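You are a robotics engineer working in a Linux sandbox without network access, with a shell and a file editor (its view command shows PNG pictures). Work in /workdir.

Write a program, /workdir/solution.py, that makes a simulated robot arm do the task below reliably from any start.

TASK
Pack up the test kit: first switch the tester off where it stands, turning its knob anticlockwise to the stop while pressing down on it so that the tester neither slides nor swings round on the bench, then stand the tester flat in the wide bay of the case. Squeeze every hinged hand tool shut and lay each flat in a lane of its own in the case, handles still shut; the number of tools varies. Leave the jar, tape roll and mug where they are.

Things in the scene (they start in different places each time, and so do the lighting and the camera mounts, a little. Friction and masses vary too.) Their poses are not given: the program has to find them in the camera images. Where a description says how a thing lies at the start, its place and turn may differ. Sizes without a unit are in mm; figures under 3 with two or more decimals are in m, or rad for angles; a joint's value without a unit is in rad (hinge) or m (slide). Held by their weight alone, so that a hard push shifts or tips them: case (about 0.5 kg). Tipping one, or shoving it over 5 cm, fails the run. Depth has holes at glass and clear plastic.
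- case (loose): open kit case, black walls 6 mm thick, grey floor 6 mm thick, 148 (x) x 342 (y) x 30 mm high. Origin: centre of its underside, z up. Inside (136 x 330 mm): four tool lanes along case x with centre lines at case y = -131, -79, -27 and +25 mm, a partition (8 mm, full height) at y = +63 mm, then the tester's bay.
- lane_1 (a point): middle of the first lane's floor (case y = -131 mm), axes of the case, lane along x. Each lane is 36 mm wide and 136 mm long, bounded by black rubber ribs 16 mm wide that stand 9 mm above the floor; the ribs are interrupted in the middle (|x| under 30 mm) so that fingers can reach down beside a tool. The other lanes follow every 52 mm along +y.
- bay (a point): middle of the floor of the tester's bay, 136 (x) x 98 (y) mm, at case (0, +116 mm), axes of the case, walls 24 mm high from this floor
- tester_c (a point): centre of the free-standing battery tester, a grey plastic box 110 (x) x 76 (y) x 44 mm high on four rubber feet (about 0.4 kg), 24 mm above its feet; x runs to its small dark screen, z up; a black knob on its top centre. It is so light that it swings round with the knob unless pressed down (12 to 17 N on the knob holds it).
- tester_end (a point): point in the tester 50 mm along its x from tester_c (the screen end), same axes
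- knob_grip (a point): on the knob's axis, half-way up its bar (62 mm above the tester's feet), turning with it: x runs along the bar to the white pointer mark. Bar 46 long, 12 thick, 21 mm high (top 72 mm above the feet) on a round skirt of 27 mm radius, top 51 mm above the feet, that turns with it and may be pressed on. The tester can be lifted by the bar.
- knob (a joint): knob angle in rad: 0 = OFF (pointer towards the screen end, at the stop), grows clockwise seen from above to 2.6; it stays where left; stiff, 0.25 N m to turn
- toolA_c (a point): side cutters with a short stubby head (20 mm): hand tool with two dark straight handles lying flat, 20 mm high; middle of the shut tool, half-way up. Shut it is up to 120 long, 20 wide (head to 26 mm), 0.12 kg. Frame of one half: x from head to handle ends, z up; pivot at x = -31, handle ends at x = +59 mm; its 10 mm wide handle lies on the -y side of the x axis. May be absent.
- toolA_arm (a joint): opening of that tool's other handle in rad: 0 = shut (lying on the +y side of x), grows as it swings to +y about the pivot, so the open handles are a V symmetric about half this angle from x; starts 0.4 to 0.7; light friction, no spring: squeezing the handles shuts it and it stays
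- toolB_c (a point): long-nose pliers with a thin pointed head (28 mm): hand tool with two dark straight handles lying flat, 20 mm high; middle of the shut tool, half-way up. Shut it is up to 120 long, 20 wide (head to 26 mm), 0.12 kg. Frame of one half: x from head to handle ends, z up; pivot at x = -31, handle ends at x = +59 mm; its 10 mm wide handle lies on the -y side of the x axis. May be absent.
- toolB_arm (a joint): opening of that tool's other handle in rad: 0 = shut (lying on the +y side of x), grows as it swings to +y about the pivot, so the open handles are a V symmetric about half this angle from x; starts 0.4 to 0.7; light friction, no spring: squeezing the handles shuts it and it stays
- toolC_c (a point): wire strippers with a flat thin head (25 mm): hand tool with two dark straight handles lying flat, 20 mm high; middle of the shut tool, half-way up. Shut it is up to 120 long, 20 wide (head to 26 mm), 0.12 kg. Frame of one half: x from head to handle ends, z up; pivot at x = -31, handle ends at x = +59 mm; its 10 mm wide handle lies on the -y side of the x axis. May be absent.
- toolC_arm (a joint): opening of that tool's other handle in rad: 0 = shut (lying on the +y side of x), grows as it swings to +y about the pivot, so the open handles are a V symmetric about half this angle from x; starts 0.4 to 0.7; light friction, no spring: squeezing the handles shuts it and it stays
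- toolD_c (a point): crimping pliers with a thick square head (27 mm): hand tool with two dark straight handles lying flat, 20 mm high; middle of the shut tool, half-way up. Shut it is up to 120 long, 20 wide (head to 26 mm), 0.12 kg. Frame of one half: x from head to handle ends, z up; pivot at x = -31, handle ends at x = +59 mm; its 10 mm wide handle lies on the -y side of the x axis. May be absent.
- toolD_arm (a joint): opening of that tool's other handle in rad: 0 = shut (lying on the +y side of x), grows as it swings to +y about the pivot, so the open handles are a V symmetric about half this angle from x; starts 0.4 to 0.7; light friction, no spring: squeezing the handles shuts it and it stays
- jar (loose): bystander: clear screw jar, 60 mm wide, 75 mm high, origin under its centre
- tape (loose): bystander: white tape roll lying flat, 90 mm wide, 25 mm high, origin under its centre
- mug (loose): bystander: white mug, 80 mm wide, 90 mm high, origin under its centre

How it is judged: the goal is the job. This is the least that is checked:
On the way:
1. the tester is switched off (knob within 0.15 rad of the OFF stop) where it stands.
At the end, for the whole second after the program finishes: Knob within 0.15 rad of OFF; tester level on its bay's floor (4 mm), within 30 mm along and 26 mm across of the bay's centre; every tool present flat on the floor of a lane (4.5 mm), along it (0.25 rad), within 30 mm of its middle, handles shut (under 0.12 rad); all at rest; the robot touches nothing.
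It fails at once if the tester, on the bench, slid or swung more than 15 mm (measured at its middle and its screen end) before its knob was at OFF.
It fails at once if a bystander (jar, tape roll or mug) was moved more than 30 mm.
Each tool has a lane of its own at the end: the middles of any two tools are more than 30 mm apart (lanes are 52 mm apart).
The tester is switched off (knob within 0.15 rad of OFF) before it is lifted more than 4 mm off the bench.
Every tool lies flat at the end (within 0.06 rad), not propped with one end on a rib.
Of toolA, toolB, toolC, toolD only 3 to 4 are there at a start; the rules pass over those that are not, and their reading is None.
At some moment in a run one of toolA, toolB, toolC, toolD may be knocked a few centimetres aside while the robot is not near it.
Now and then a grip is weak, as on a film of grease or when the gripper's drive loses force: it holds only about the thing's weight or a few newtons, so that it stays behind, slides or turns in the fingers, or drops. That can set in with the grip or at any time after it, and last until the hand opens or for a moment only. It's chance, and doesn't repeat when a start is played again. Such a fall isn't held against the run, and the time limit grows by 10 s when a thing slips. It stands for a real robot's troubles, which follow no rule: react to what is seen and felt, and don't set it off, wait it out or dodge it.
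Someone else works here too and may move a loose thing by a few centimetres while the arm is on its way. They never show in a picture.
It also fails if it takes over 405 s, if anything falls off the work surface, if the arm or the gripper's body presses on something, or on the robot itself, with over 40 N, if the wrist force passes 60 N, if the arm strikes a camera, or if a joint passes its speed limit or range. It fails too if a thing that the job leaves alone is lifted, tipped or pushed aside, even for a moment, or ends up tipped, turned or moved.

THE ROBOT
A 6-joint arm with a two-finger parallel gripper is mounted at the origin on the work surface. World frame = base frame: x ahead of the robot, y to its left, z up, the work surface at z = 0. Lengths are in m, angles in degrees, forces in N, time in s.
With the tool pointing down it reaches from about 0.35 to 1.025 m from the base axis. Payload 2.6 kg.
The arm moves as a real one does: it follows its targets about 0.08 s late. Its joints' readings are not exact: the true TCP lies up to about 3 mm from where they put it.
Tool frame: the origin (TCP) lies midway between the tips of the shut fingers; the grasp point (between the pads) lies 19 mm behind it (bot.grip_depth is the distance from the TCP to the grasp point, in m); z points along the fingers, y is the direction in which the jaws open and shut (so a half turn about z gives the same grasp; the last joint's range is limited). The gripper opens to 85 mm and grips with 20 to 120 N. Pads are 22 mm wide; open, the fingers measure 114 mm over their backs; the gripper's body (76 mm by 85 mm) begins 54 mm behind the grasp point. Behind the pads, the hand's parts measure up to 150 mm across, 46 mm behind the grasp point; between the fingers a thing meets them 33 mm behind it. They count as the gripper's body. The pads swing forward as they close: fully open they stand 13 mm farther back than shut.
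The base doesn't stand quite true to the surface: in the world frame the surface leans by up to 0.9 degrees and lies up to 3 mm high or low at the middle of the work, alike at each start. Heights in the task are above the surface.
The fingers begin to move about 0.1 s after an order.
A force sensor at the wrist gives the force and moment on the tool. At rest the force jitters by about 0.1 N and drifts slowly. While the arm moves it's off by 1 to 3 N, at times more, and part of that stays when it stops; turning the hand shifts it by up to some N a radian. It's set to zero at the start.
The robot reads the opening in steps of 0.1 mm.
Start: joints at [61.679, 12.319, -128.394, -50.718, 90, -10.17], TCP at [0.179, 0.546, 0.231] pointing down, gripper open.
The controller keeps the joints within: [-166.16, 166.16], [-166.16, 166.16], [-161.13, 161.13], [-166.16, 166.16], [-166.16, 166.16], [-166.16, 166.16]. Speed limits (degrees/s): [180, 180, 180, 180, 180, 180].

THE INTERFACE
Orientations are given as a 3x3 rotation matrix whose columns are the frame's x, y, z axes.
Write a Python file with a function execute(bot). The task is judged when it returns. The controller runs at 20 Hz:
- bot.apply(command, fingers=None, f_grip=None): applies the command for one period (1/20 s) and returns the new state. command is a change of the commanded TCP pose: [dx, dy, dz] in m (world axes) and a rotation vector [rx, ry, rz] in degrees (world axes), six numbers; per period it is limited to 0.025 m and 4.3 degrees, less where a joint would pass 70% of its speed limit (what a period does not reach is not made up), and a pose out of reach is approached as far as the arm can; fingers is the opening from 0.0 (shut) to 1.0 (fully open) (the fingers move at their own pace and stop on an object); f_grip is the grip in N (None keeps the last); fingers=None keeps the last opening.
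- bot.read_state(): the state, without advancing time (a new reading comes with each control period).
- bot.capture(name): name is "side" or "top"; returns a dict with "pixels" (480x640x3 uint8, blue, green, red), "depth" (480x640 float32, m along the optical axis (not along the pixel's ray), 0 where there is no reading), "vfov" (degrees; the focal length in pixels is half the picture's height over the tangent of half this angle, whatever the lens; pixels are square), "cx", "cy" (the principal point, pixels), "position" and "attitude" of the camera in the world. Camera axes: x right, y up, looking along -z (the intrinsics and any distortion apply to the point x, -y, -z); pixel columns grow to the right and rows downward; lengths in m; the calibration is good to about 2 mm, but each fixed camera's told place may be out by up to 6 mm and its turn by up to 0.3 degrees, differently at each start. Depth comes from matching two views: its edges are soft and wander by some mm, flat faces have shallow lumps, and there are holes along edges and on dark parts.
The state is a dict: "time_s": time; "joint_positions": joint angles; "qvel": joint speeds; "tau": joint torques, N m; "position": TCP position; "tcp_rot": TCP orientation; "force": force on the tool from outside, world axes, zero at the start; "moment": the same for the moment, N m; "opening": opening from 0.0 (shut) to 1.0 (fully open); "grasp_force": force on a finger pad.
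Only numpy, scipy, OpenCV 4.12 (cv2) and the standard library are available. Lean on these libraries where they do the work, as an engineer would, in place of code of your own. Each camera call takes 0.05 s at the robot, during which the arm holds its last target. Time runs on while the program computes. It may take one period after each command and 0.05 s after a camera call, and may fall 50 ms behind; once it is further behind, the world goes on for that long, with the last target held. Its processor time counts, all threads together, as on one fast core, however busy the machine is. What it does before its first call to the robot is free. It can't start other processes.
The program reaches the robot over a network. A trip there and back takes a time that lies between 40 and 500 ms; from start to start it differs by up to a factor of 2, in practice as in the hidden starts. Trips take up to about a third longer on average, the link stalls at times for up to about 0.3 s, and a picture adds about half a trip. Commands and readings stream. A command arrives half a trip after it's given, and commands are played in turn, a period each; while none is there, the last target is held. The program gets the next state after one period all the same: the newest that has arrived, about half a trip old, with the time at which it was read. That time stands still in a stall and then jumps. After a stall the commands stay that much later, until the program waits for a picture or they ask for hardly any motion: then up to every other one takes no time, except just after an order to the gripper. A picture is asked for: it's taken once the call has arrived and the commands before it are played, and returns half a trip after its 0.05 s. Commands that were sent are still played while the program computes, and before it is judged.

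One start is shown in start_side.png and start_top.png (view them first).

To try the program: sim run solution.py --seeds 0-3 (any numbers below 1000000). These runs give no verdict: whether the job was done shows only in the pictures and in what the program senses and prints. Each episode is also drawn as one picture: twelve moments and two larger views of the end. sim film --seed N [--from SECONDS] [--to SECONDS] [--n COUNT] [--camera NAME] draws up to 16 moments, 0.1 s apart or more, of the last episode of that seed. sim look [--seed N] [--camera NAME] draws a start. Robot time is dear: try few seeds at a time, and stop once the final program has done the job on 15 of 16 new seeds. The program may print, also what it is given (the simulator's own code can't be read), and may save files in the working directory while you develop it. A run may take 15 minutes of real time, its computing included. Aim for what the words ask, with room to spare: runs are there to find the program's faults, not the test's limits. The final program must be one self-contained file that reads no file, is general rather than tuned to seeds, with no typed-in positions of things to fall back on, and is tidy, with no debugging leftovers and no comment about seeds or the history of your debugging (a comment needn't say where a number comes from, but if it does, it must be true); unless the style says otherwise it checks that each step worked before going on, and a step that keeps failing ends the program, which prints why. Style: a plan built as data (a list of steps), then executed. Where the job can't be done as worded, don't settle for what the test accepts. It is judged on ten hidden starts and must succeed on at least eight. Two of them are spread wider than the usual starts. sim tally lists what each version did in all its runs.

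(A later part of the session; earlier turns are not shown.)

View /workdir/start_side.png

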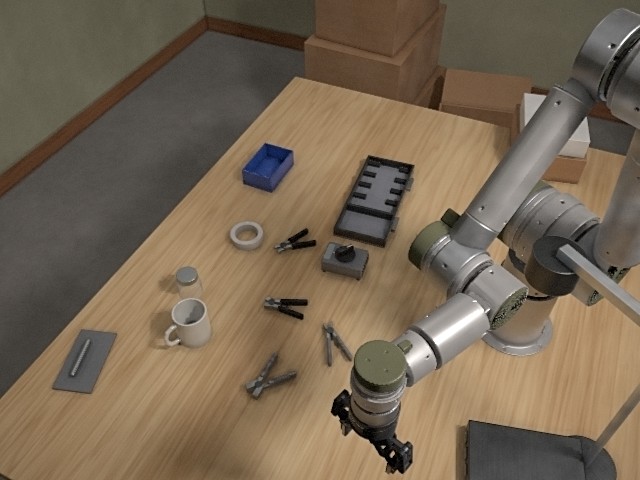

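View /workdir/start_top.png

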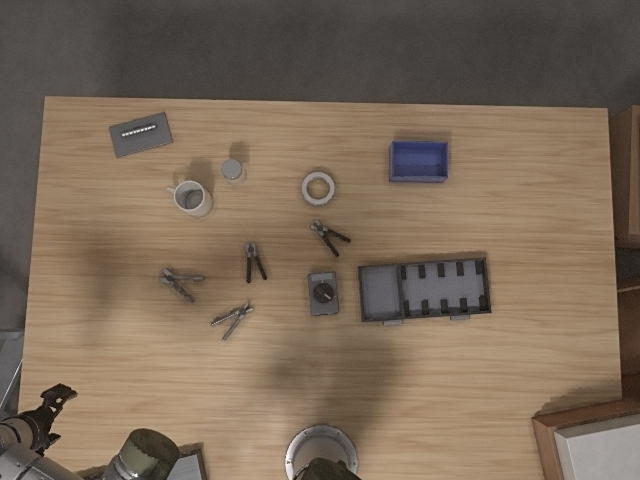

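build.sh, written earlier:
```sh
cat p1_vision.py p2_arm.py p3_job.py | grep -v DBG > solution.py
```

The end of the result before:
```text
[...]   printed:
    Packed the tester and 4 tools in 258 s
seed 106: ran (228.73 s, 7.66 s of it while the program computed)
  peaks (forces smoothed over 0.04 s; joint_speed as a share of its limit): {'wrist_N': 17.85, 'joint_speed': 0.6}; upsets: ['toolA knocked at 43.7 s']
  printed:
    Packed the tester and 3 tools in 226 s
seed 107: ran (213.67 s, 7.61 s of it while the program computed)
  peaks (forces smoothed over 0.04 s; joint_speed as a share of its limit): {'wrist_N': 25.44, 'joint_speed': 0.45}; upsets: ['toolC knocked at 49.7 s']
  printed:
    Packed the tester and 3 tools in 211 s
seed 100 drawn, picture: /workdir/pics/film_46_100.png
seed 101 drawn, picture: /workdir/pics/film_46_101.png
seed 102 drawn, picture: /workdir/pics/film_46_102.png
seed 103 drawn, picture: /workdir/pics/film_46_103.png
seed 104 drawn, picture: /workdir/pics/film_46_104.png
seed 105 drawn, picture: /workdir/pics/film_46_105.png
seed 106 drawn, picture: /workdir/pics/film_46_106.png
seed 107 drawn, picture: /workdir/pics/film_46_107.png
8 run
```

```bash
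cd /workdir && python3 -c "
import cv2,numpy as np
t=[]
for s in range(100,108):
    im=cv2.imread(f'pics/film_46_{s}.png'); t.append(im[675:1125,0:600])
cv2.imwrite('a.png',np.vstack([np.hstack(t[i:i+2]) for i in (0,2,4,6)]))
"; sim run solution.py --seeds 108-115
```

View /workdir/a.png

```text
seed 108: ran (256.63 s, 9.75 s of it while the program computed)
  peaks (forces smoothed over 0.04 s; joint_speed as a share of its limit): {'wrist_N': 27.75, 'joint_speed': 0.58}; upsets: ['tester was moved 27 mm at 12.1 s', 'toolB knocked at 74.0 s']
  printed:
    Packed the tester and 4 tools in 254 s
seed 109: ran (222.02 s, 8.25 s of it while the program computed)
  peaks (forces smoothed over 0.04 s; joint_speed as a share of its limit): {'wrist_N': 21.78, 'joint_speed': 0.46}
  printed:
    Packed the tester and 3 tools in 220 s
seed 110: ran (221.21 s, 8.76 s of it while the program computed)
  peaks (forces smoothed over 0.04 s; joint_speed as a share of its limit): {'wrist_N': 32.57, 'joint_speed': 0.44}; upsets: ['toolC knocked at 47.3 s']
  printed:
    Packed the tester and 3 tools in 219 s
seed 111: ran (214.84 s, 6.88 s of it while the program computed)
  peaks (forces smoothed over 0.04 s; joint_speed as a share of its limit): {'wrist_N': 34.11, 'joint_speed': 0.48}; upsets: ['toolA knocked at 12.4 s']
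  printed:
    Packed the tester and 3 tools in 212 s
seed 112: ran (206.66 s, 8.62 s of it while the program computed)
  peaks (forces smoothed over 0.04 s; joint_speed as a share of its limit): {'wrist_N': 24.17, 'joint_speed': 0.55}; upsets: ['toolA knocked at 66.7 s']
  printed:
    Packed the tester and 3 tools in 204 s
seed 113: ran (235.03 s, 9.18 s of it while the program computed)
  peaks (forces smoothed over 0.04 s; joint_speed as a share of its limit): {'wrist_N': 29.68, 'joint_speed': 0.63}
  printed:
    Packed the tester and 3 tools in 233 s
seed 114: ran (250.48 s, 10.05 s of it while the program computed)
  peaks (forces smoothed over 0.04 s; joint_speed as a share of its limit): {'wrist_N': 23.32, 'joint_speed': 0.45}; upsets: ['toolA knocked at 12.5 s']
  printed:
    Packed the tester and 4 tools in 248 s
seed 115: ran (232.84 s, 13.16 s of it while the program computed)
  peaks (forces smoothed over 0.04 s; joint_speed as a share of its limit): {'wrist_N': 29.89, 'joint_speed': 0.38}; upsets: ['toolA knocked at 33.1 s']
  printed:
    201 s, stow tool 4: a tool is missing from the pictures
    203 s, stow tool 4: a tool is missing from the pictures
    205 s, stow tool 4: a tool is missing from the pictures
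    206 s, stow tool 4: a tool is missing from the pictures
    216 s, stow tool 4: the fingers came down on something beside the tool
    227 s, stow tool 4: the fingers came down on something beside the tool
    Stopped: could not stow tool 4: the fingers came down on something beside the tool
seed 108 drawn, picture: /workdir/pics/film_54_108.png
seed 109 drawn, picture: /workdir/pics/film_54_109.png
seed 110 drawn, picture: /workdir/pics/film_54_110.png
seed 111 drawn, picture: /workdir/pics/film_54_111.png
seed 112 drawn, picture: /workdir/pics/film_54_112.png
seed 113 drawn, picture: /workdir/pics/film_54_113.png
seed 114 drawn, picture: /workdir/pics/film_54_114.png
seed 115 drawn, picture: /workdir/pics/film_54_115.png
8 run
```

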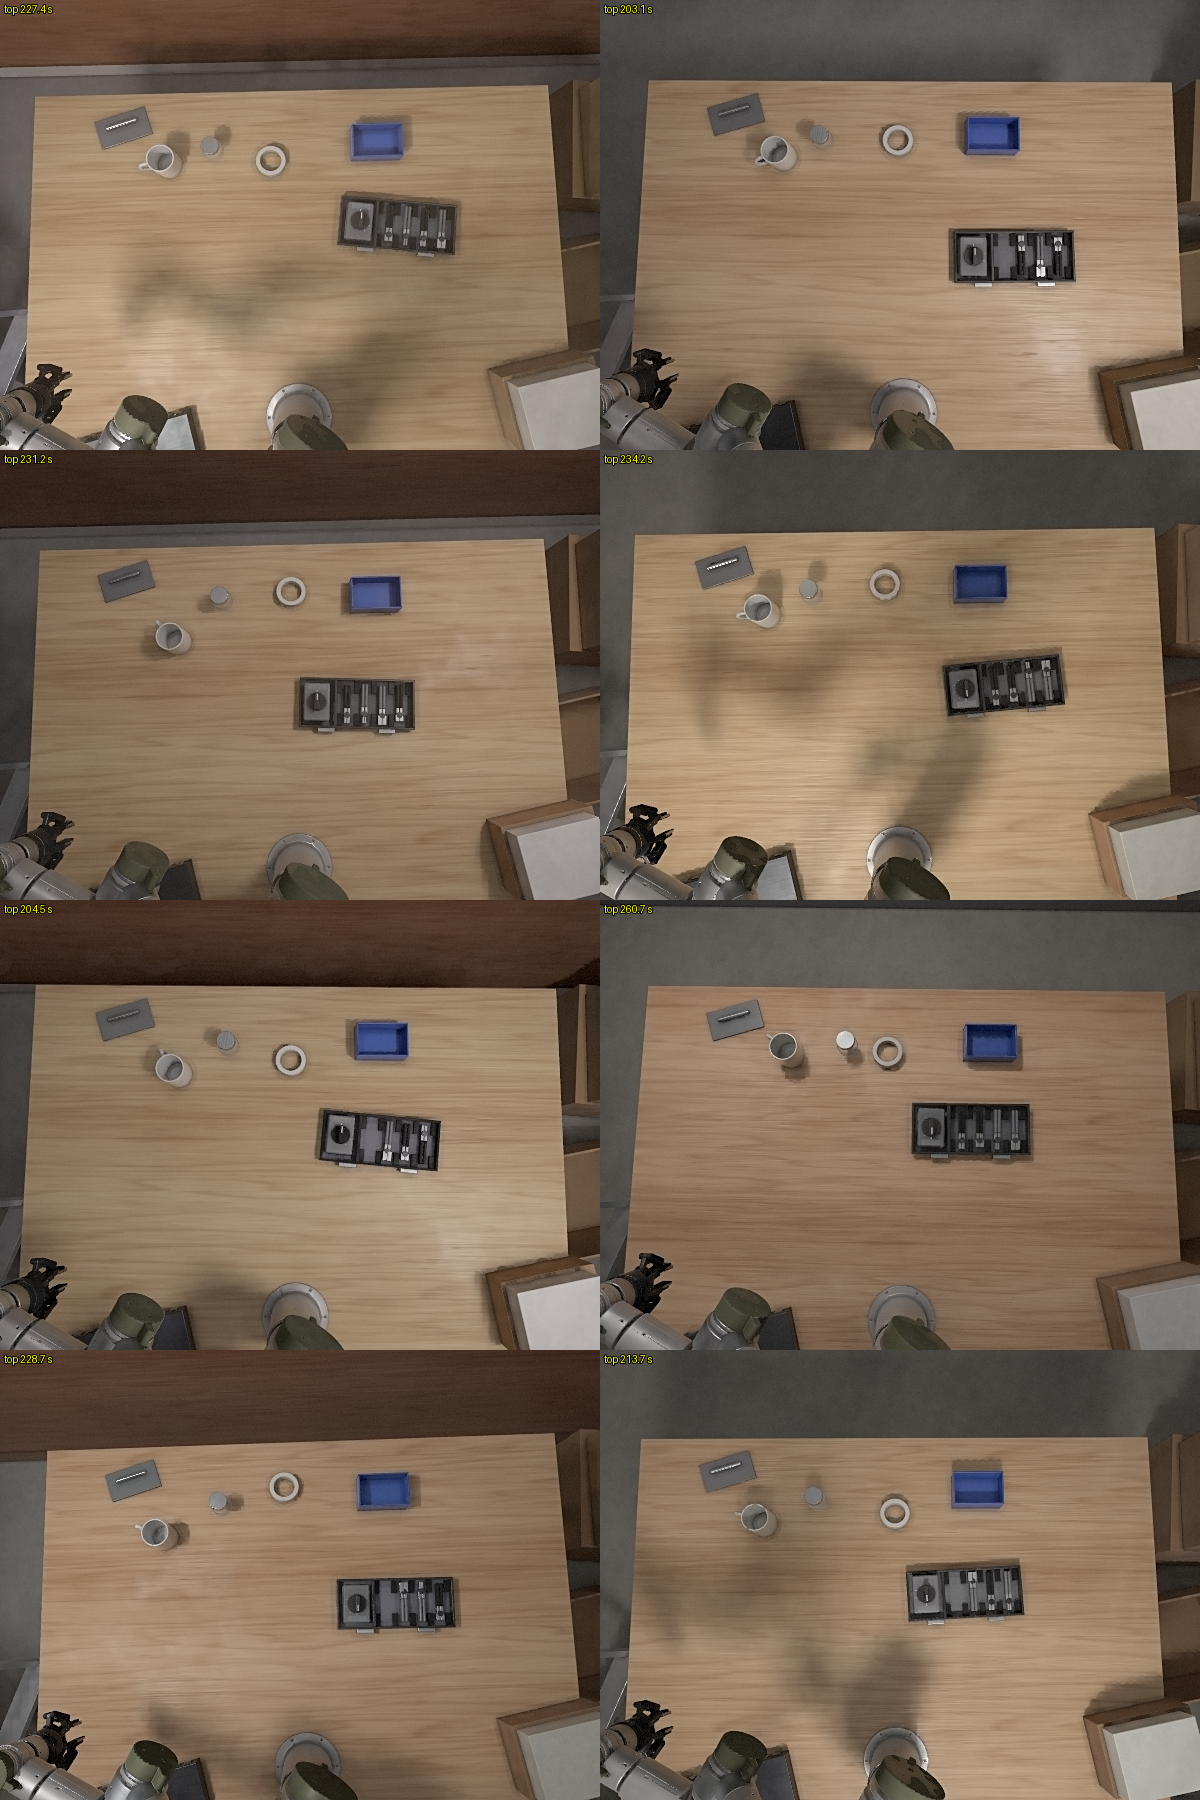

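View /workdir/pics/film_54_115.png

```bash
cd /workdir && cat p3_job.py
```

```bash
cd /workdir && cat p1_vision.py; cat rec.py build.sh lib.py
```

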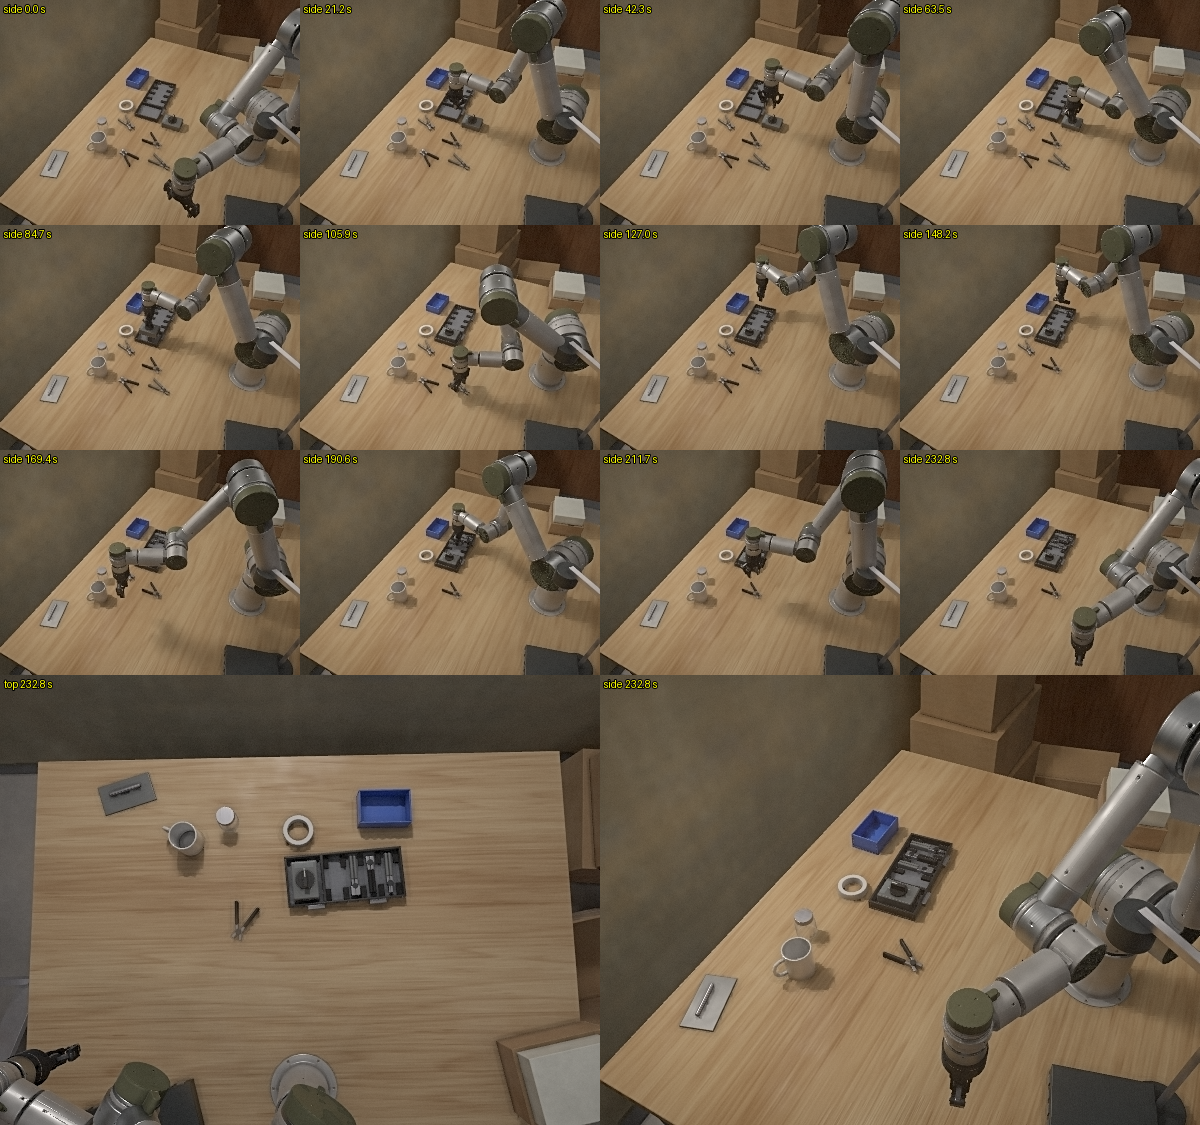

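```text


# ------------------------------------------------------------------------------------------------- scene

@dataclass
class Scene:
    """What one look from above found."""
    view: View
    case: np.ndarray
    tester: np.ndarray
    tester_base: float
    tools: list

    def tester_solids(self, pose=None):
        return [s + (0, 0, self.tester_base) for s in tester_model(self.tester if pose is None else pose)]

    def knob(self):
        return find_knob(self.view, self.tester, self.tester_base)

    def obstacles(self, without=None):
        """Points (x, y, top, foreign) of everything on the bench but one tool or the tester.
        Foreign points belong to things that are not part of the kit."""
        length, width, height = CASE_SIZE
        known = case_model(self.case) + self.tester_solids() + [s for t in self.tools for s in t.solids()]
        unknown = ~grow(self.view.silhouette(known), 4) & ~self.view.hidden
        low = map_points()[self.view.bird_view(self.view.cover * unknown, 0.012) > 0.6]
        tall = self.view.points[unknown & self.view.valid & (self.view.height > 0.045)]
        tall = tall[np.abs(tall[:, 2] - 0.07) < 0.04, :2]

        def part(size, x=0.0, y=0.0):
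            return posed(self.case, centred_box(*size, 0, 0) + (x, y, 0))

        ribs = [part((0.036, 0.014), x, y) for x in (-0.049, 0.049) for y in np.r_[LANES_Y, LANES_Y[0] - 0.052] + 0.026]
        layers = [(case_model(self.case), height), ([part((length - 0.016, width - 0.016))], CASE_FLOOR),
                  (ribs, CASE_FLOOR + RIB_HEIGHT), ([part((length, 0.006), y=PARTITION_Y)], height)]
        layers += [(tool.solids(), tool.base + TOOL_HEIGHT) for tool in self.tools if tool is not without]
        if without is not self.tester:
            layers += [(self.tester_solids(), self.tester_base + SKIRT_TOP),
                       ([disc(self.tester, 0.023, 0)], self.tester_base + BAR_TOP)]
        tops = np.zeros((len(MAP_X), len(MAP_Y)))
        for solids, top in layers:
            tops[footprint(solids)] = top
        return np.vstack([np.c_[map_points()[tops > 0], tops[tops > 0], np.zeros((tops > 0).sum())],
                          np.c_[low, np.tile((0.03, 1), (len(low), 1))],
                          np.c_[tall, np.tile((TALLEST, 1), (len(tall), 1))]])

    def free_spots(self, clearance):
        """Points within easy reach that have bare bench all round, and more of it towards tall things."""
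        def room(busy):
            free = self.view.bird_view(busy, 0) < 0.3
            return cv2.distanceTransform(free.astype(np.uint8), cv2.DIST_L2, 5) * CELL

        height = self.view.height
        points = map_points()
        radius = np.linalg.norm(points, axis=2)
        usable = (radius > 0.46) & (radius < 0.80) & (np.abs(points[..., 1]) < 1.2 * points[..., 0])
        free = room((self.view.cover > 0.5) | (np.abs(height) > 0.02)) * (usable & (room(height > 0.04) > 0.11))
        if free.max() < 0.06:
            raise StepFailed("there is no free spot on the bench")
        return points[free > min(clearance, 0.9 * free.max())]

    def lane_of(self, tool, trusted):
        """The lane in which a tool lies flat, straight and shut, or None.

        The camera's word is asked less strictly for the trusted lanes, where the hand has felt it to be so.
        trusted maps each of them to whether its tool is known not to be on its side."""
        ends = to_local(self.case, to_bench(tool.pose, [(-tool.pose[4], 0), (HANDLE_LENGTH, 0)]))
        lane = int(np.abs(np.array(LANES_Y) - ends[:, 1].mean()).argmin())
        aside, along, opening, base = (0.014, 0.080, 0.25, 0.022) if lane in trusted else (0.006, 0.068, 0.07, 0.007)
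        fits = (np.abs(ends - (0, LANES_Y[lane])) < (along, aside)).all()
        flat = tool.base < base and (not tool.on_side or trusted.get(lane, False))
        return lane if fits and flat and tool.pose[3] < opening else None

    def free_lane(self, tool):
        """A lane that no other tool lies in or across: the one under the tool if there is such, else the first."""
        others = [to_local(self.case, to_bench(t.pose, [(x, 0) for x in np.linspace(-0.025, 0.09, 12)]))
                  for t in self.tools if t is not tool]
        points = np.vstack(others + [np.zeros((0, 2))])
        free = [lane for lane, y in enumerate(LANES_Y) if not (np.abs(points - (0, y)) < (0.07, 0.03)).all(1).any()]
        here = to_local(self.case, tool_middle(tool.pose))[1]
        return min(free, key=lambda lane: abs(LANES_Y[lane] - here) if tool.base else lane, default=None)


def nearest(points, to):
    return points[np.linalg.norm(points - to, axis=1).argmin()]


def hand_clearance(obstacles, grasp, z, opening):
    """The least sideways gap between some obstacles and the hand, its tips at height z at a pose (x, y, yaw)."""
    local = np.abs(to_local(grasp, obstacles[:, :2]))
    rise = obstacles[:, 2] - z
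    gap = np.inf
    for height, half_x, inner_y, outer_y in ((0.0, 0.012, opening / 2, opening / 2 + 0.0145),
                                             (0.038, 0.020, 0.0, opening / 2 + 0.030),
                                             (0.055, 0.020, 0.0, 0.065 + 0.01 * opening / MAX_OPENING),
                                             (0.070, 0.038, 0.0, 0.043)):
        x, y = local[rise > height].T
        outside = np.c_[x - half_x, np.maximum(y - outer_y, inner_y - y)]
        gaps = np.linalg.norm(np.maximum(outside, 0), axis=1) + np.minimum(outside.max(1), 0)
        gap = min(gap, gaps.min(initial=np.inf))
    return gap


@dataclass
class Grasp:
    tool: Tool
    pose: np.ndarray         # x, y, yaw of the hand
    z: float
    opening: float
    along: float             # from the middle of the shut tool towards the handle ends
    merit: float
    gap: float               # between the hand and the things that are not part of the kit

    MAX_OFF_MIDDLE = 0.012   # any farther, the fingers would come down on the ribs


def plan_grasp(scene, tool):
    """The grasp across a tool that keeps best clear of its neighbours, near its middle if that can be."""
    obstacles = scene.obstacles(without=tool)
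    # An open tool is best located by its pivot; the wider it is, the more it creeps towards its head when squeezed.
    from_pivot = 0.039 - 0.015 * tool.pose[3] if tool.pose[3] > 0.3 else (HANDLE_LENGTH - tool.pose[4]) / 2
    middle = to_bench(tool.pose, (from_pivot, 0))
    obstacles = obstacles[np.linalg.norm(obstacles[:, :2] - middle, axis=1) < 0.14]
    foreign = obstacles[obstacles[:, 3] > 0]
    z = tool.base + (0.0125 if tool.on_side else 0.0035)
    half_angle = tool.pose[3] / 2
    grasps = []
    for along in (0.0, -0.005, 0.005, 0.010, -0.020, -0.030, 0.020, 0.030, 0.040):
        reach = from_pivot + along + 0.012
        width = max(2 * (reach * np.tan(half_angle) + HANDLE_WIDTH / np.cos(half_angle)), 0.03 * (along < -0.01))
        for play in (0.009, 0.006, 0.004):
            opening = width + 2 * play
            for aside in (0.0, -0.003, 0.003) if opening < MAX_OPENING else ():
                pose = np.r_[middle + turn2(tool.pose[2]) @ (along, aside), tool.pose[2]]
                foreign_gap = hand_clearance(foreign, pose, z, opening)
                gap = min(hand_clearance(obstacles, pose, z, opening), foreign_gap - 0.003, play - abs(aside))
                merit = gap - 0.1 * abs(along) - 0.003 * (abs(along) > Grasp.MAX_OFF_MIDDLE)
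                grasps.append(Grasp(tool, pose, z, opening, along, merit, foreign_gap))
    if not grasps:
        raise StepFailed("a tool is open too wide for the fingers")
    return max(grasps, key=lambda grasp: grasp.merit)


def plan_route(obstacles, case, start, end):
    """Via points and the height of the highest thing passed over, for carrying something to a place.

    A load that falls should land where it can be picked up again. So the route keeps off tall and foreign things,
    and passes over the case only along the lane or bay that it ends in."""
    there = to_local(case, end)
    routes = [[]]
    for x in (-0.135, -0.11, 0.135):
        routes += [[(x, there[1] + 0.01)], [(x, BAY_Y + 0.11), (x, there[1] + 0.02)]]
    tree = cKDTree(obstacles[:, :2])
    best = (np.inf, [], TALLEST)
    for route in routes:
        via = [to_bench(case, point) for point in route]
        curve, length = polar_curve([start, *via, end])
        points = curve(np.linspace(0, 1, 40))
        if via and np.linalg.norm(via, axis=1).min() < UPRIGHT_REACH + 0.012:
            continue
        under = [obstacles[near] for near in tree.query_ball_point(points, 0.035)]
        risky = np.array([((below[:, 2] > 0.045) | (below[:, 3] > 0)).any() for below in under])
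        local = to_local(case, points)
        risky |= (np.abs(local) < np.array(CASE_SIZE[:2]) / 2 + 0.02).all(1) & (np.abs(local[:, 1] - there[1]) > 0.015)
        cost = length * (1 + 8 * risky.mean())
        if cost < best[0]:
            near = np.concatenate([np.array(found, int) for found in tree.query_ball_point(points, 0.09)])
            best = (cost, via, obstacles[near, 2].max(initial=0))
    return best[1:]


# --------------------------------------------------------------------------------------------------- job

@dataclass
class Load:
    """Something between the fingers."""
    width: float
    drop: float              # from the fingertips down to its underside
    sag: float               # how much lower it may hang if it slips
    release: float           # the opening at which it is let go
    scene: Scene             # as it was before the thing was picked up
    obstacles: np.ndarray


class Job:
    """The skills that the plan's steps use, and what is known so far."""

    PRESS = 14.0             # N, on the knob while it is turned
    JAM = 24.0               # N, a press that shows the hand to be off the knob's axis

    def __init__(self, bot):
        self.bot = bot
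        self.arm = Arm(bot)
        self.park = self.arm.position.copy()
        self.corrections = {"top": np.zeros(6), "side": np.zeros(6)}
        self.scene = None            # the last survey, while it holds
        self.empty = None            # a survey with the case still empty
        self.case = None
        self.tool_count = 0
        self.load = None
        self.knob_torque = 0.3       # what it takes to turn the knob, until that has been felt
        self.stop_felt = False
        self.tester_seated = False
        self.trusted_lanes = {}

    # Looking

    def look(self, camera, frames=1):
        shots = [self.bot.capture(camera) for _ in range(frames)]
        self.arm.read()
        depths = np.array([shot["depth"] for shot in shots])
        shot = dict(shots[0], depth=depths.sum(0) / np.maximum((depths > 0).sum(0), 1).astype(np.float32))
        return View(shot, self.arm.bench, self.corrections[camera])

    def withdraw(self, speed=0.28):
        """Take the arm out of the top camera's way."""
        arm = self.arm
        clear = TRAVEL_HEIGHT + (self.load.drop if self.load else 0)
        if arm.goal[2] < clear - 0.001:
            arm.to_height(clear)
        if np.linalg.norm(arm.goal - self.park) > 0.01:
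            wrist = np.clip(arm.yaw - wrist_centre(arm.goal), -1.2, 1.2)
            arm.travel(self.park[:2], self.park[2], wrist_centre(self.park) + wrist, speed)

    def locate_case(self, view):
        case = find_case(view)
        if self.case is None:
            case = face_bay(view, case)
        else:
            case[2] = self.case[2] + wrap(case[2] - self.case[2], np.pi)
        self.case = case
        return case

    def survey(self):
        """The scene from above; it is looked at anew whenever the arm has been at work."""
        if self.scene is not None:
            return self.scene
        self.withdraw()
        view = self.look("top", 2)
        case = self.locate_case(view)
        case_pixels = grow(view.silhouette(case_model(case)), 3)
        tester, base = find_tester(view)
        outside = (np.abs(to_local(case, tester[:2])) - np.array(CASE_SIZE[:2]) / 2).max()
        if outside < 0.02 or (outside < 0.065 and base > 0.009):
            base = CASE_FLOOR if base < CASE_FLOOR + 0.007 else base
            tester = fit_tester_in_case(view, tester, base)
        else:
            base = 0.0
            tester, _ = view.fit(tester_model, tester, BOX_STEPS, view.hidden | case_pixels)
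        scene = Scene(view, case, tester, base, [])
        others = grow(view.silhouette(scene.tester_solids()), 3) | view.hidden
        scene.tools = find_bench_tools(view, bulky(view, others | case_pixels))
        count = len(scene.tools)
        if self.empty is None:
            self.empty = scene
        else:
            others |= view.silhouette([s for tool in scene.tools for s in tool.solids()])
            background = empty_case(view, case, self.empty.view, self.empty.case)
            for tool in find_case_tools(view, case, background, grow(others, 2), len(LANES_Y) - count):
                lane = scene.lane_of(tool, self.trusted_lanes)
                tool.lane = None if lane in [other.lane for other in scene.tools] else lane
                count += tool.lane is not None
                scene.tools.append(tool)
        self.tool_count = max(self.tool_count, count)
        print("DBG survey", round(self.arm.time, 1), case.round(3), scene.tester.round(4), round(base, 3), "bench", sum(t.base == 0 for t in scene.tools), [(t.lane, (to_local(case, tool_middle(t.pose)) * 1000 - (0, 0 if t.lane is None else LANES_Y[t.lane] * 1000)).round().tolist(), round(float(wrap(t.pose[2] - case[2])), 2), round(float(t.pose[3]), 2), round(float(t.base), 3)) for t in scene.tools if t.base], 'side', [t.on_side for t in scene.tools].count(True))
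        self.scene = scene
        return scene

    def take_scene(self):
        """The scene, for work that is about to change it."""
        scene, self.scene = self.survey(), None
        return scene

    def has_moved(self, model, pose, steps):
        """Whether the side camera, looking under the hand, misses a thing at its place."""
        view = self.look("side")
        held = [centred_box(0.13, 0.08, 0, self.load.drop + 0.005)] if self.load else []
        hand = [solid @ self.arm.goal_attitude.T + self.arm.goal for solid in (*HAND_ENVELOPE, *held)]
        seen, quality = search(view, model, pose, steps, view.hidden | view.silhouette(hand), 22)
        shift = np.linalg.norm(np.vstack(model(seen)) - np.vstack(model(pose)), axis=1).mean()
        if shift > .004 or quality < .85: print("DBG side", round(self.arm.time, 1), round(shift, 4), round(quality, 2), (seen - pose).round(4))
        return shift > 0.009 or quality < 0.6

    # Calibration

    def calibrate_top(self):
        """Touch the bench at three spots to find its plane, and show the top camera the fingertips there."""
        arm = self.arm
        arm.set_fingers(0, 40)
        scene = self.take_scene()
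        spots = scene.free_spots(0.07)
< truncated lines 292-403 >
...       """Carry the load to a point and a yaw in the case's frame, following the case if it was moved meanwhile."""
        confirmed = False
        for attempt in range(3):
            case = self.case
            self.carry(to_bench(case, target), case[2] + yaw, direct=attempt > 0)
            if confirmed or not self.has_moved(case_model, case, BOX_STEPS):
                return
            self.withdraw(0.2)
            confirmed = np.linalg.norm((self.locate_case(self.look("top")) - case) * (1, 1, 0.15)) < 0.004
        raise StepFailed("the case does not stay in its place")

    def lower(self, floor, rim):
        """Lower the load past a rim until it rests. Returns how far above its height on the floor that is,
        or None if nothing was felt. A load that has turned in the fingers is pressed level again."""
        arm, load = self.arm, self.load
        z = floor + load.drop
        arm.to_height(min(arm.goal[2], rim + load.drop + load.sag), speed=0.08)
        arm.trim(0.003)
        zero = arm.mean_load()[2]
        self.check_held()
        hit = arm.feel_down(rim + load.drop + 0.005, 0.008, 4.0, zero)
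        if not hit:
            arm.trim()
            hit = arm.feel_down(z + 0.004, 0.0032, 4.0, zero) or arm.feel_down(z - 0.009, 0.0016, 4.0, zero)
        if hit and arm.position[2] > z + 0.003:
            print("DBG early", round(arm.position[2] - z, 4))
            arm.settle()
            hit = arm.feel_down(z - 0.002, 0.0024, 13.0, zero)
        self.check_held()
        print("DBG down", round(arm.time, 1), hit, round(arm.position[2] - z, 4), round(arm.opening, 4))
        return arm.position[2] - z if hit else None

    def let_go(self):
        arm = self.arm
        arm.move_fingers(self.load.release, speed=0.04)
        self.load = None
        arm.to_height(arm.goal[2] + 0.025, speed=0.06)

    def put_in_case(self, y, off_middle=0.0):
        """Put the load down across the case at a given y; it is held so far from its middle along the hand's x.
        Tells whether it was felt to rest squarely on the floor."""
        yaw = grip_yaw(to_bench(self.case, (0, y)), self.case[2], self.arm.yaw) - self.case[2]
        self.carry_to_case((off_middle * np.cos(yaw), y), yaw)
        above = self.lower(CASE_FLOOR, CASE_SIZE[2])
        if above is not None and above > 0.017:
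            raise StepFailed("it does not go down into the case")
        seated = above is not None and abs(above) < 0.004 and self.arm.opening < self.load.width + 0.001
        self.let_go()
        return seated

    def put_aside(self):
        """Put the load down on a free piece of bench, from where it can be picked up afresh."""
        spot = nearest(self.load.scene.free_spots(0.085), self.arm.goal[:2])
        self.carry(spot, grip_yaw(spot, self.arm.yaw, self.arm.yaw))
        self.lower(0.0, 0.005)
        self.let_go()

    def recover(self):
        """After a failed attempt, get the hand empty and clear of everything."""
        arm = self.arm
        self.scene = None
        try:
            if self.load is not None:
                self.put_aside()
        except StepFailed:
            if self.load is not None:
                raise
        if arm.goal[2] < TALLEST and arm.fingers == 0 and arm.opening > 0.004:
            arm.move_fingers(arm.opening + 0.012)
        self.withdraw()

    # The tester

    def straddle_bar(self, to_turn):
        """Lower the open fingers on both sides of the knob's bar, to just above the skirt."""
        arm = self.arm

        def choose(scene):
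            knob, angle = scene.knob()
            xy = (knob[:2] + scene.tester[:2]) / 2 if scene.tester_base == 0 else knob[:2]
            if to_turn:
                yaw = grip_yaw(xy, knob[2], wrist_centre(xy) - angle / 2)
            else:
                yaw = grip_yaw(xy, scene.tester[2] if scene.tester_base == 0 else knob[2])
            thing = (case_model, scene.case) if scene.tester_base else (tester_model, scene.tester)
            return (*xy, yaw), (*thing, BOX_STEPS), angle

        arm.set_fingers(0.036, 20)
        scene, angle = self.hover_over(choose, 0.17)
        arm.to_height(scene.tester_base + BAR_TOP + (0.016 if scene.tester_base else 0.003))
        arm.trim(0.0007)
        if arm.feel_down(scene.tester_base + SKIRT_TOP + 0.004, 0.003, 4.0, arm.mean_load()[2]):
            if arm.position[2] > scene.tester_base + BAR_TOP - 0.008:
                raise StepFailed("the fingers came down on something beside the knob")
            arm.to_height(arm.position[2] + 0.003)
        return scene, angle

    def switch_off(self):
        arm = self.arm
        self.stop_felt = False
        scene, angle = self.straddle_bar(to_turn=True)
        skirt, off_yaw = scene.tester_base + SKIRT_TOP, arm.yaw + angle
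        for _ in range(5):
            arm.move_fingers(0.0155)
            arm.trim(0.0006)
            zero = arm.mean_load()
            if not arm.feel_down(skirt - 0.004, 0.0009, 4.0, zero[2]):
                raise StepFailed("the fingers do not meet the knob's skirt")
            arm.move_fingers(0, 60, speed=0.03)
            print("DBG skirt", round(arm.time, 1), arm.position.round(4), (arm.force - zero[:3]).round(1), round(off_yaw - arm.yaw, 2))
            if abs(arm.opening - BAR_WIDTH) > 0.004:
                raise StepFailed("the fingers do not shut on the knob's bar")
            if self.turn_knob(off_yaw, zero):
                arm.to_height(arm.goal[2] + 0.7 * self.PRESS / arm.STIFFNESS)
                arm.move_fingers(0.034)
                return
            # The knob has pulled the hand towards its true axis: take hold again there.
            arm.settle()
            axis = arm.position[:2]
            arm.set_fingers(0.018)
            arm.wait(0.25)
            arm.line((*axis, skirt + 0.004))
        raise StepFailed("the hand keeps jamming on the knob")

    def turn_knob(self, off_yaw, zero):
        """Turn the gripped knob anticlockwise, only while it is pressed down, until its stop is felt or is overdue.
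        Returns False if the hand, being off the knob's axis, begins to jam before that."""
        arm = self.arm
        last_yaw = min(off_yaw + 0.14, wrist_centre(arm.goal) + WRIST_RANGE)
        deadline = arm.time + 35
        rate, torques, fresh = 0.0, [], True
        DBG = []
        while arm.yaw < last_yaw:
            press, torque = arm.force[2] - zero[2], zero[5] - arm.moment[2]
            left = off_yaw - arm.yaw
            if rate: DBG.append([*(arm.force - zero[:3]), torque])
            if arm.opening > BAR_WIDTH + 0.005 or arm.time > deadline:
                raise StepFailed("the fingers lost their hold on the knob")
            if press > self.JAM:
                return False
            if len(torques) > 30:
                self.knob_torque = max(np.median(torques[10:][-40:]), 0.2)
            if torques and left < 0.06 and torque > self.knob_torque + 0.13:
                print("DBG stop", round(arm.time, 1), round(left, 3), round(torque, 3), "F", np.percentile(np.array(DBG)[:, 2], (0, 10, 50, 90, 100)).round(1), np.hypot(*np.array(DBG).T[:2]).max().round(1), np.median(torques).round(2))
                arm.line(arm.goal, pointing_down(arm.goal, arm.yaw - 0.02))
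                self.stop_felt = True
                break
            rate = min(np.clip(left - 0.03, 0.06, 0.3), rate + 0.05) if press > 12 and fresh else 0.0
            if rate:
                torques.append(torque)
            # The joints' play swallows small reversals, so the press is only ever approached from below.
            deeper = np.clip((self.PRESS - press) / arm.STIFFNESS * 0.08, 0, 0.000025) * fresh
            fresh = arm.step(arm.goal - (0, 0, deeper), pointing_down(arm.goal, arm.yaw + rate * PERIOD))
        return True

    def knob_is_off(self):
        print("DBG knob", round(self.survey().knob()[1], 3))
        """The stop was felt, and the pointer, which the camera reads only roughly, agrees."""
        return self.stop_felt and self.survey().knob()[1] < 0.17

    def stow_tester(self):
        arm = self.arm
        self.tester_seated = False
        scene, _ = self.straddle_bar(to_turn=False)
        arm.move_fingers(0, 60)
        if abs(arm.opening - BAR_WIDTH) > 0.004:
            raise StepFailed("the fingers do not shut on the knob's bar")
        self.load = Load(width=BAR_WIDTH, drop=arm.goal[2] - scene.tester_base, sag=0.018, release=0.034,
                         scene=scene, obstacles=scene.obstacles(without=scene.tester))
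        self.tester_seated = self.put_in_case(BAY_Y)

    def tester_is_stowed(self):
        scene = self.survey()
        corners = to_local(scene.case, scene.tester_solids()[0][:, :2]) - (0, BAY_Y)
        slack = 0.008 if self.tester_seated else 0.003
        return scene.tester_base == CASE_FLOOR and (np.abs(corners) < (0.068 + slack, 0.049 + slack)).all()

    # The tools

    def stow_tool(self):
        """Squeeze one tool shut and lay it in a lane. Tools that lie astray in the case come first."""
        arm = self.arm

        def choose(scene):
            grasps = [plan_grasp(scene, tool) for tool in scene.tools if tool.lane is None]
            if not grasps:
                raise StepFailed("a tool is missing from the pictures")
            grasp = max(grasps, key=lambda g: (g.gap > 0, g.tool.base > 0, g.merit))
            if grasp.gap < -0.002:
                raise StepFailed("the hand cannot get at a tool without touching something that must stay")
            arm.set_fingers(grasp.opening, 20)
            tool = grasp.tool
            thing = (case_model, scene.case, BOX_STEPS) if tool.base else (tool_model, tool.pose, RIGID_TOOL_STEPS)
            return (*grasp.pose[:2], grip_yaw(grasp.pose[:2], grasp.pose[2])), thing, grasp

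        scene, grasp = self.hover_over(choose, 0.15)
        tool = grasp.tool
        print("DBG grasp", round(arm.time, 1), tool.pose.round(3), round(grasp.opening, 3), grasp.along, round(grasp.merit, 4), round(grasp.gap, 3))
        self.trusted_lanes = {lane: flat for lane, flat in self.trusted_lanes.items()
                              if lane in [other.lane for other in scene.tools]}
        # A tool in the case may lie tilted, so the guard begins higher there.
        arm.to_height(tool.base + TOOL_HEIGHT + (0.014 if tool.base else 0.003))
        arm.trim()
        if arm.feel_down(grasp.z, 0.003, 4.0, arm.mean_load()[2]):
            if arm.position[2] > tool.base + TOOL_HEIGHT - 0.009:
                raise StepFailed("the fingers came down on something beside the tool")
            arm.to_height(arm.position[2] + 0.003)
        arm.move_fingers(0, 30, speed=0.05)
        if not 0.015 < arm.opening < (0.0215 if grasp.along > -0.01 and not tool.on_side else 0.03):
            raise StepFailed("the handles are not shut between the fingers")
        self.load = Load(width=2 * HANDLE_WIDTH, drop=arm.goal[2] - tool.base, sag=0.055, release=0.030,
                         scene=scene, obstacles=scene.obstacles(without=tool))
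        lane = scene.free_lane(tool)
        if tool.on_side:
            self.tip_over()
        elif lane is None or abs(grasp.along) > Grasp.MAX_OFF_MIDDLE:
            self.put_aside()
        elif self.put_in_case(LANES_Y[lane], grasp.along * np.cos(arm.yaw - grasp.pose[2])):
            self.trusted_lanes[lane] = tool.pose[3] > NEARLY_SHUT

    def tip_over(self):
        """Lay a tool that is held on its side flat on the bench: lean it past its point of balance and let go."""
        arm = self.arm
        spot = nearest(self.load.scene.free_spots(0.11), arm.goal[:2])
        yaw = grip_yaw(spot, wrist_centre(spot), arm.yaw)
        self.carry(spot, yaw)
        upright = arm.goal_attitude

        def leaning(angle):
            return Rotation.from_rotvec([*(angle * heading(yaw)), 0]).as_matrix() @ upright

        def room(attitude):
            return np.linalg.norm(self.load.obstacles[:, :2] - (spot - 0.1 * attitude[:2, 2]), axis=1).min()

        lean = max(leaning(np.radians(56)), leaning(np.radians(-56)), key=room)
        arm.line((*spot, TRAVEL_HEIGHT), lean)
        arm.to_height(0.027)
        arm.trim()
        arm.feel_down(0.012, 0.0018, 3.0, arm.mean_load()[2])
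        print("DBG tip", arm.position.round(4), np.degrees(arm.joints).round())
        # The hand rises as much as the lower finger sinks in opening; drawn back, the upper one finishes the roll.
        arm.line(arm.goal + 0.003 * lean[:, 1] * np.sign(lean[2, 1]))
        arm.move_fingers(arm.opening + 0.004, speed=0.02)
        self.load = None
        arm.line(arm.goal - 0.035 * lean[:, 2] * (1, 1, 0), speed=0.015)
        arm.to_height(TRAVEL_HEIGHT)
        arm.line(arm.goal, upright)

    def tools_stowed(self):
        return sum(tool.lane is not None for tool in self.survey().tools)


# -------------------------------------------------------------------------------------------------- plan

@dataclass
class Step:
    """An action, and the check that it has worked. A step without a check raises StepFailed by itself."""
    name: str
    action: Callable[[], None]
    done: Callable[[], bool] | None = None
    attempts: int = 6


def make_plan(job):
    calibration = [Step("calibrate the top camera and feel the bench", job.calibrate_top, attempts=2),
                   Step("calibrate the side camera", job.calibrate_side, attempts=2)]
    tester = [Step("switch the tester off", job.switch_off, job.knob_is_off),
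              Step("stand the tester in its bay", job.stow_tester, job.tester_is_stowed)]
    tools = [Step(f"stow tool {number}", job.stow_tool, lambda n=number: job.tools_stowed() >= min(n, job.tool_count))
             for number in range(1, len(LANES_Y) + 1)]
    inspection = tester + tools[-1:]     # a step that is found done is passed over
    return calibration + tester + tools + inspection


def run_step(job, step):
    """Try a step until its check passes. Raises StepFailed if it keeps failing."""
    reason = None
    for attempt in range(step.attempts + 1):
        try:
            if step.done and step.done():
                return
            if attempt == step.attempts:
                break
            if job.arm.time > TIME_LIMIT - 20:
                reason = "there is no time left"
                break
            step.action()
            if step.done is None:
                return
            reason = "its check does not pass"
        except StepFailed as failure:
            reason = str(failure)
            print(f"{job.arm.time:.0f} s, {step.name}: {reason}")
            job.recover()
    raise StepFailed(reason)


def execute(bot):
    job = Job(bot)
    for step in make_plan(job):
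        try:
            run_step(job, step)
        except StepFailed as failure:
            print(f"Stopped: could not {step.name}: {failure}")
            return
    print(f"Packed the tester and {job.tool_count} tools in {job.arm.time:.0f} s")
```

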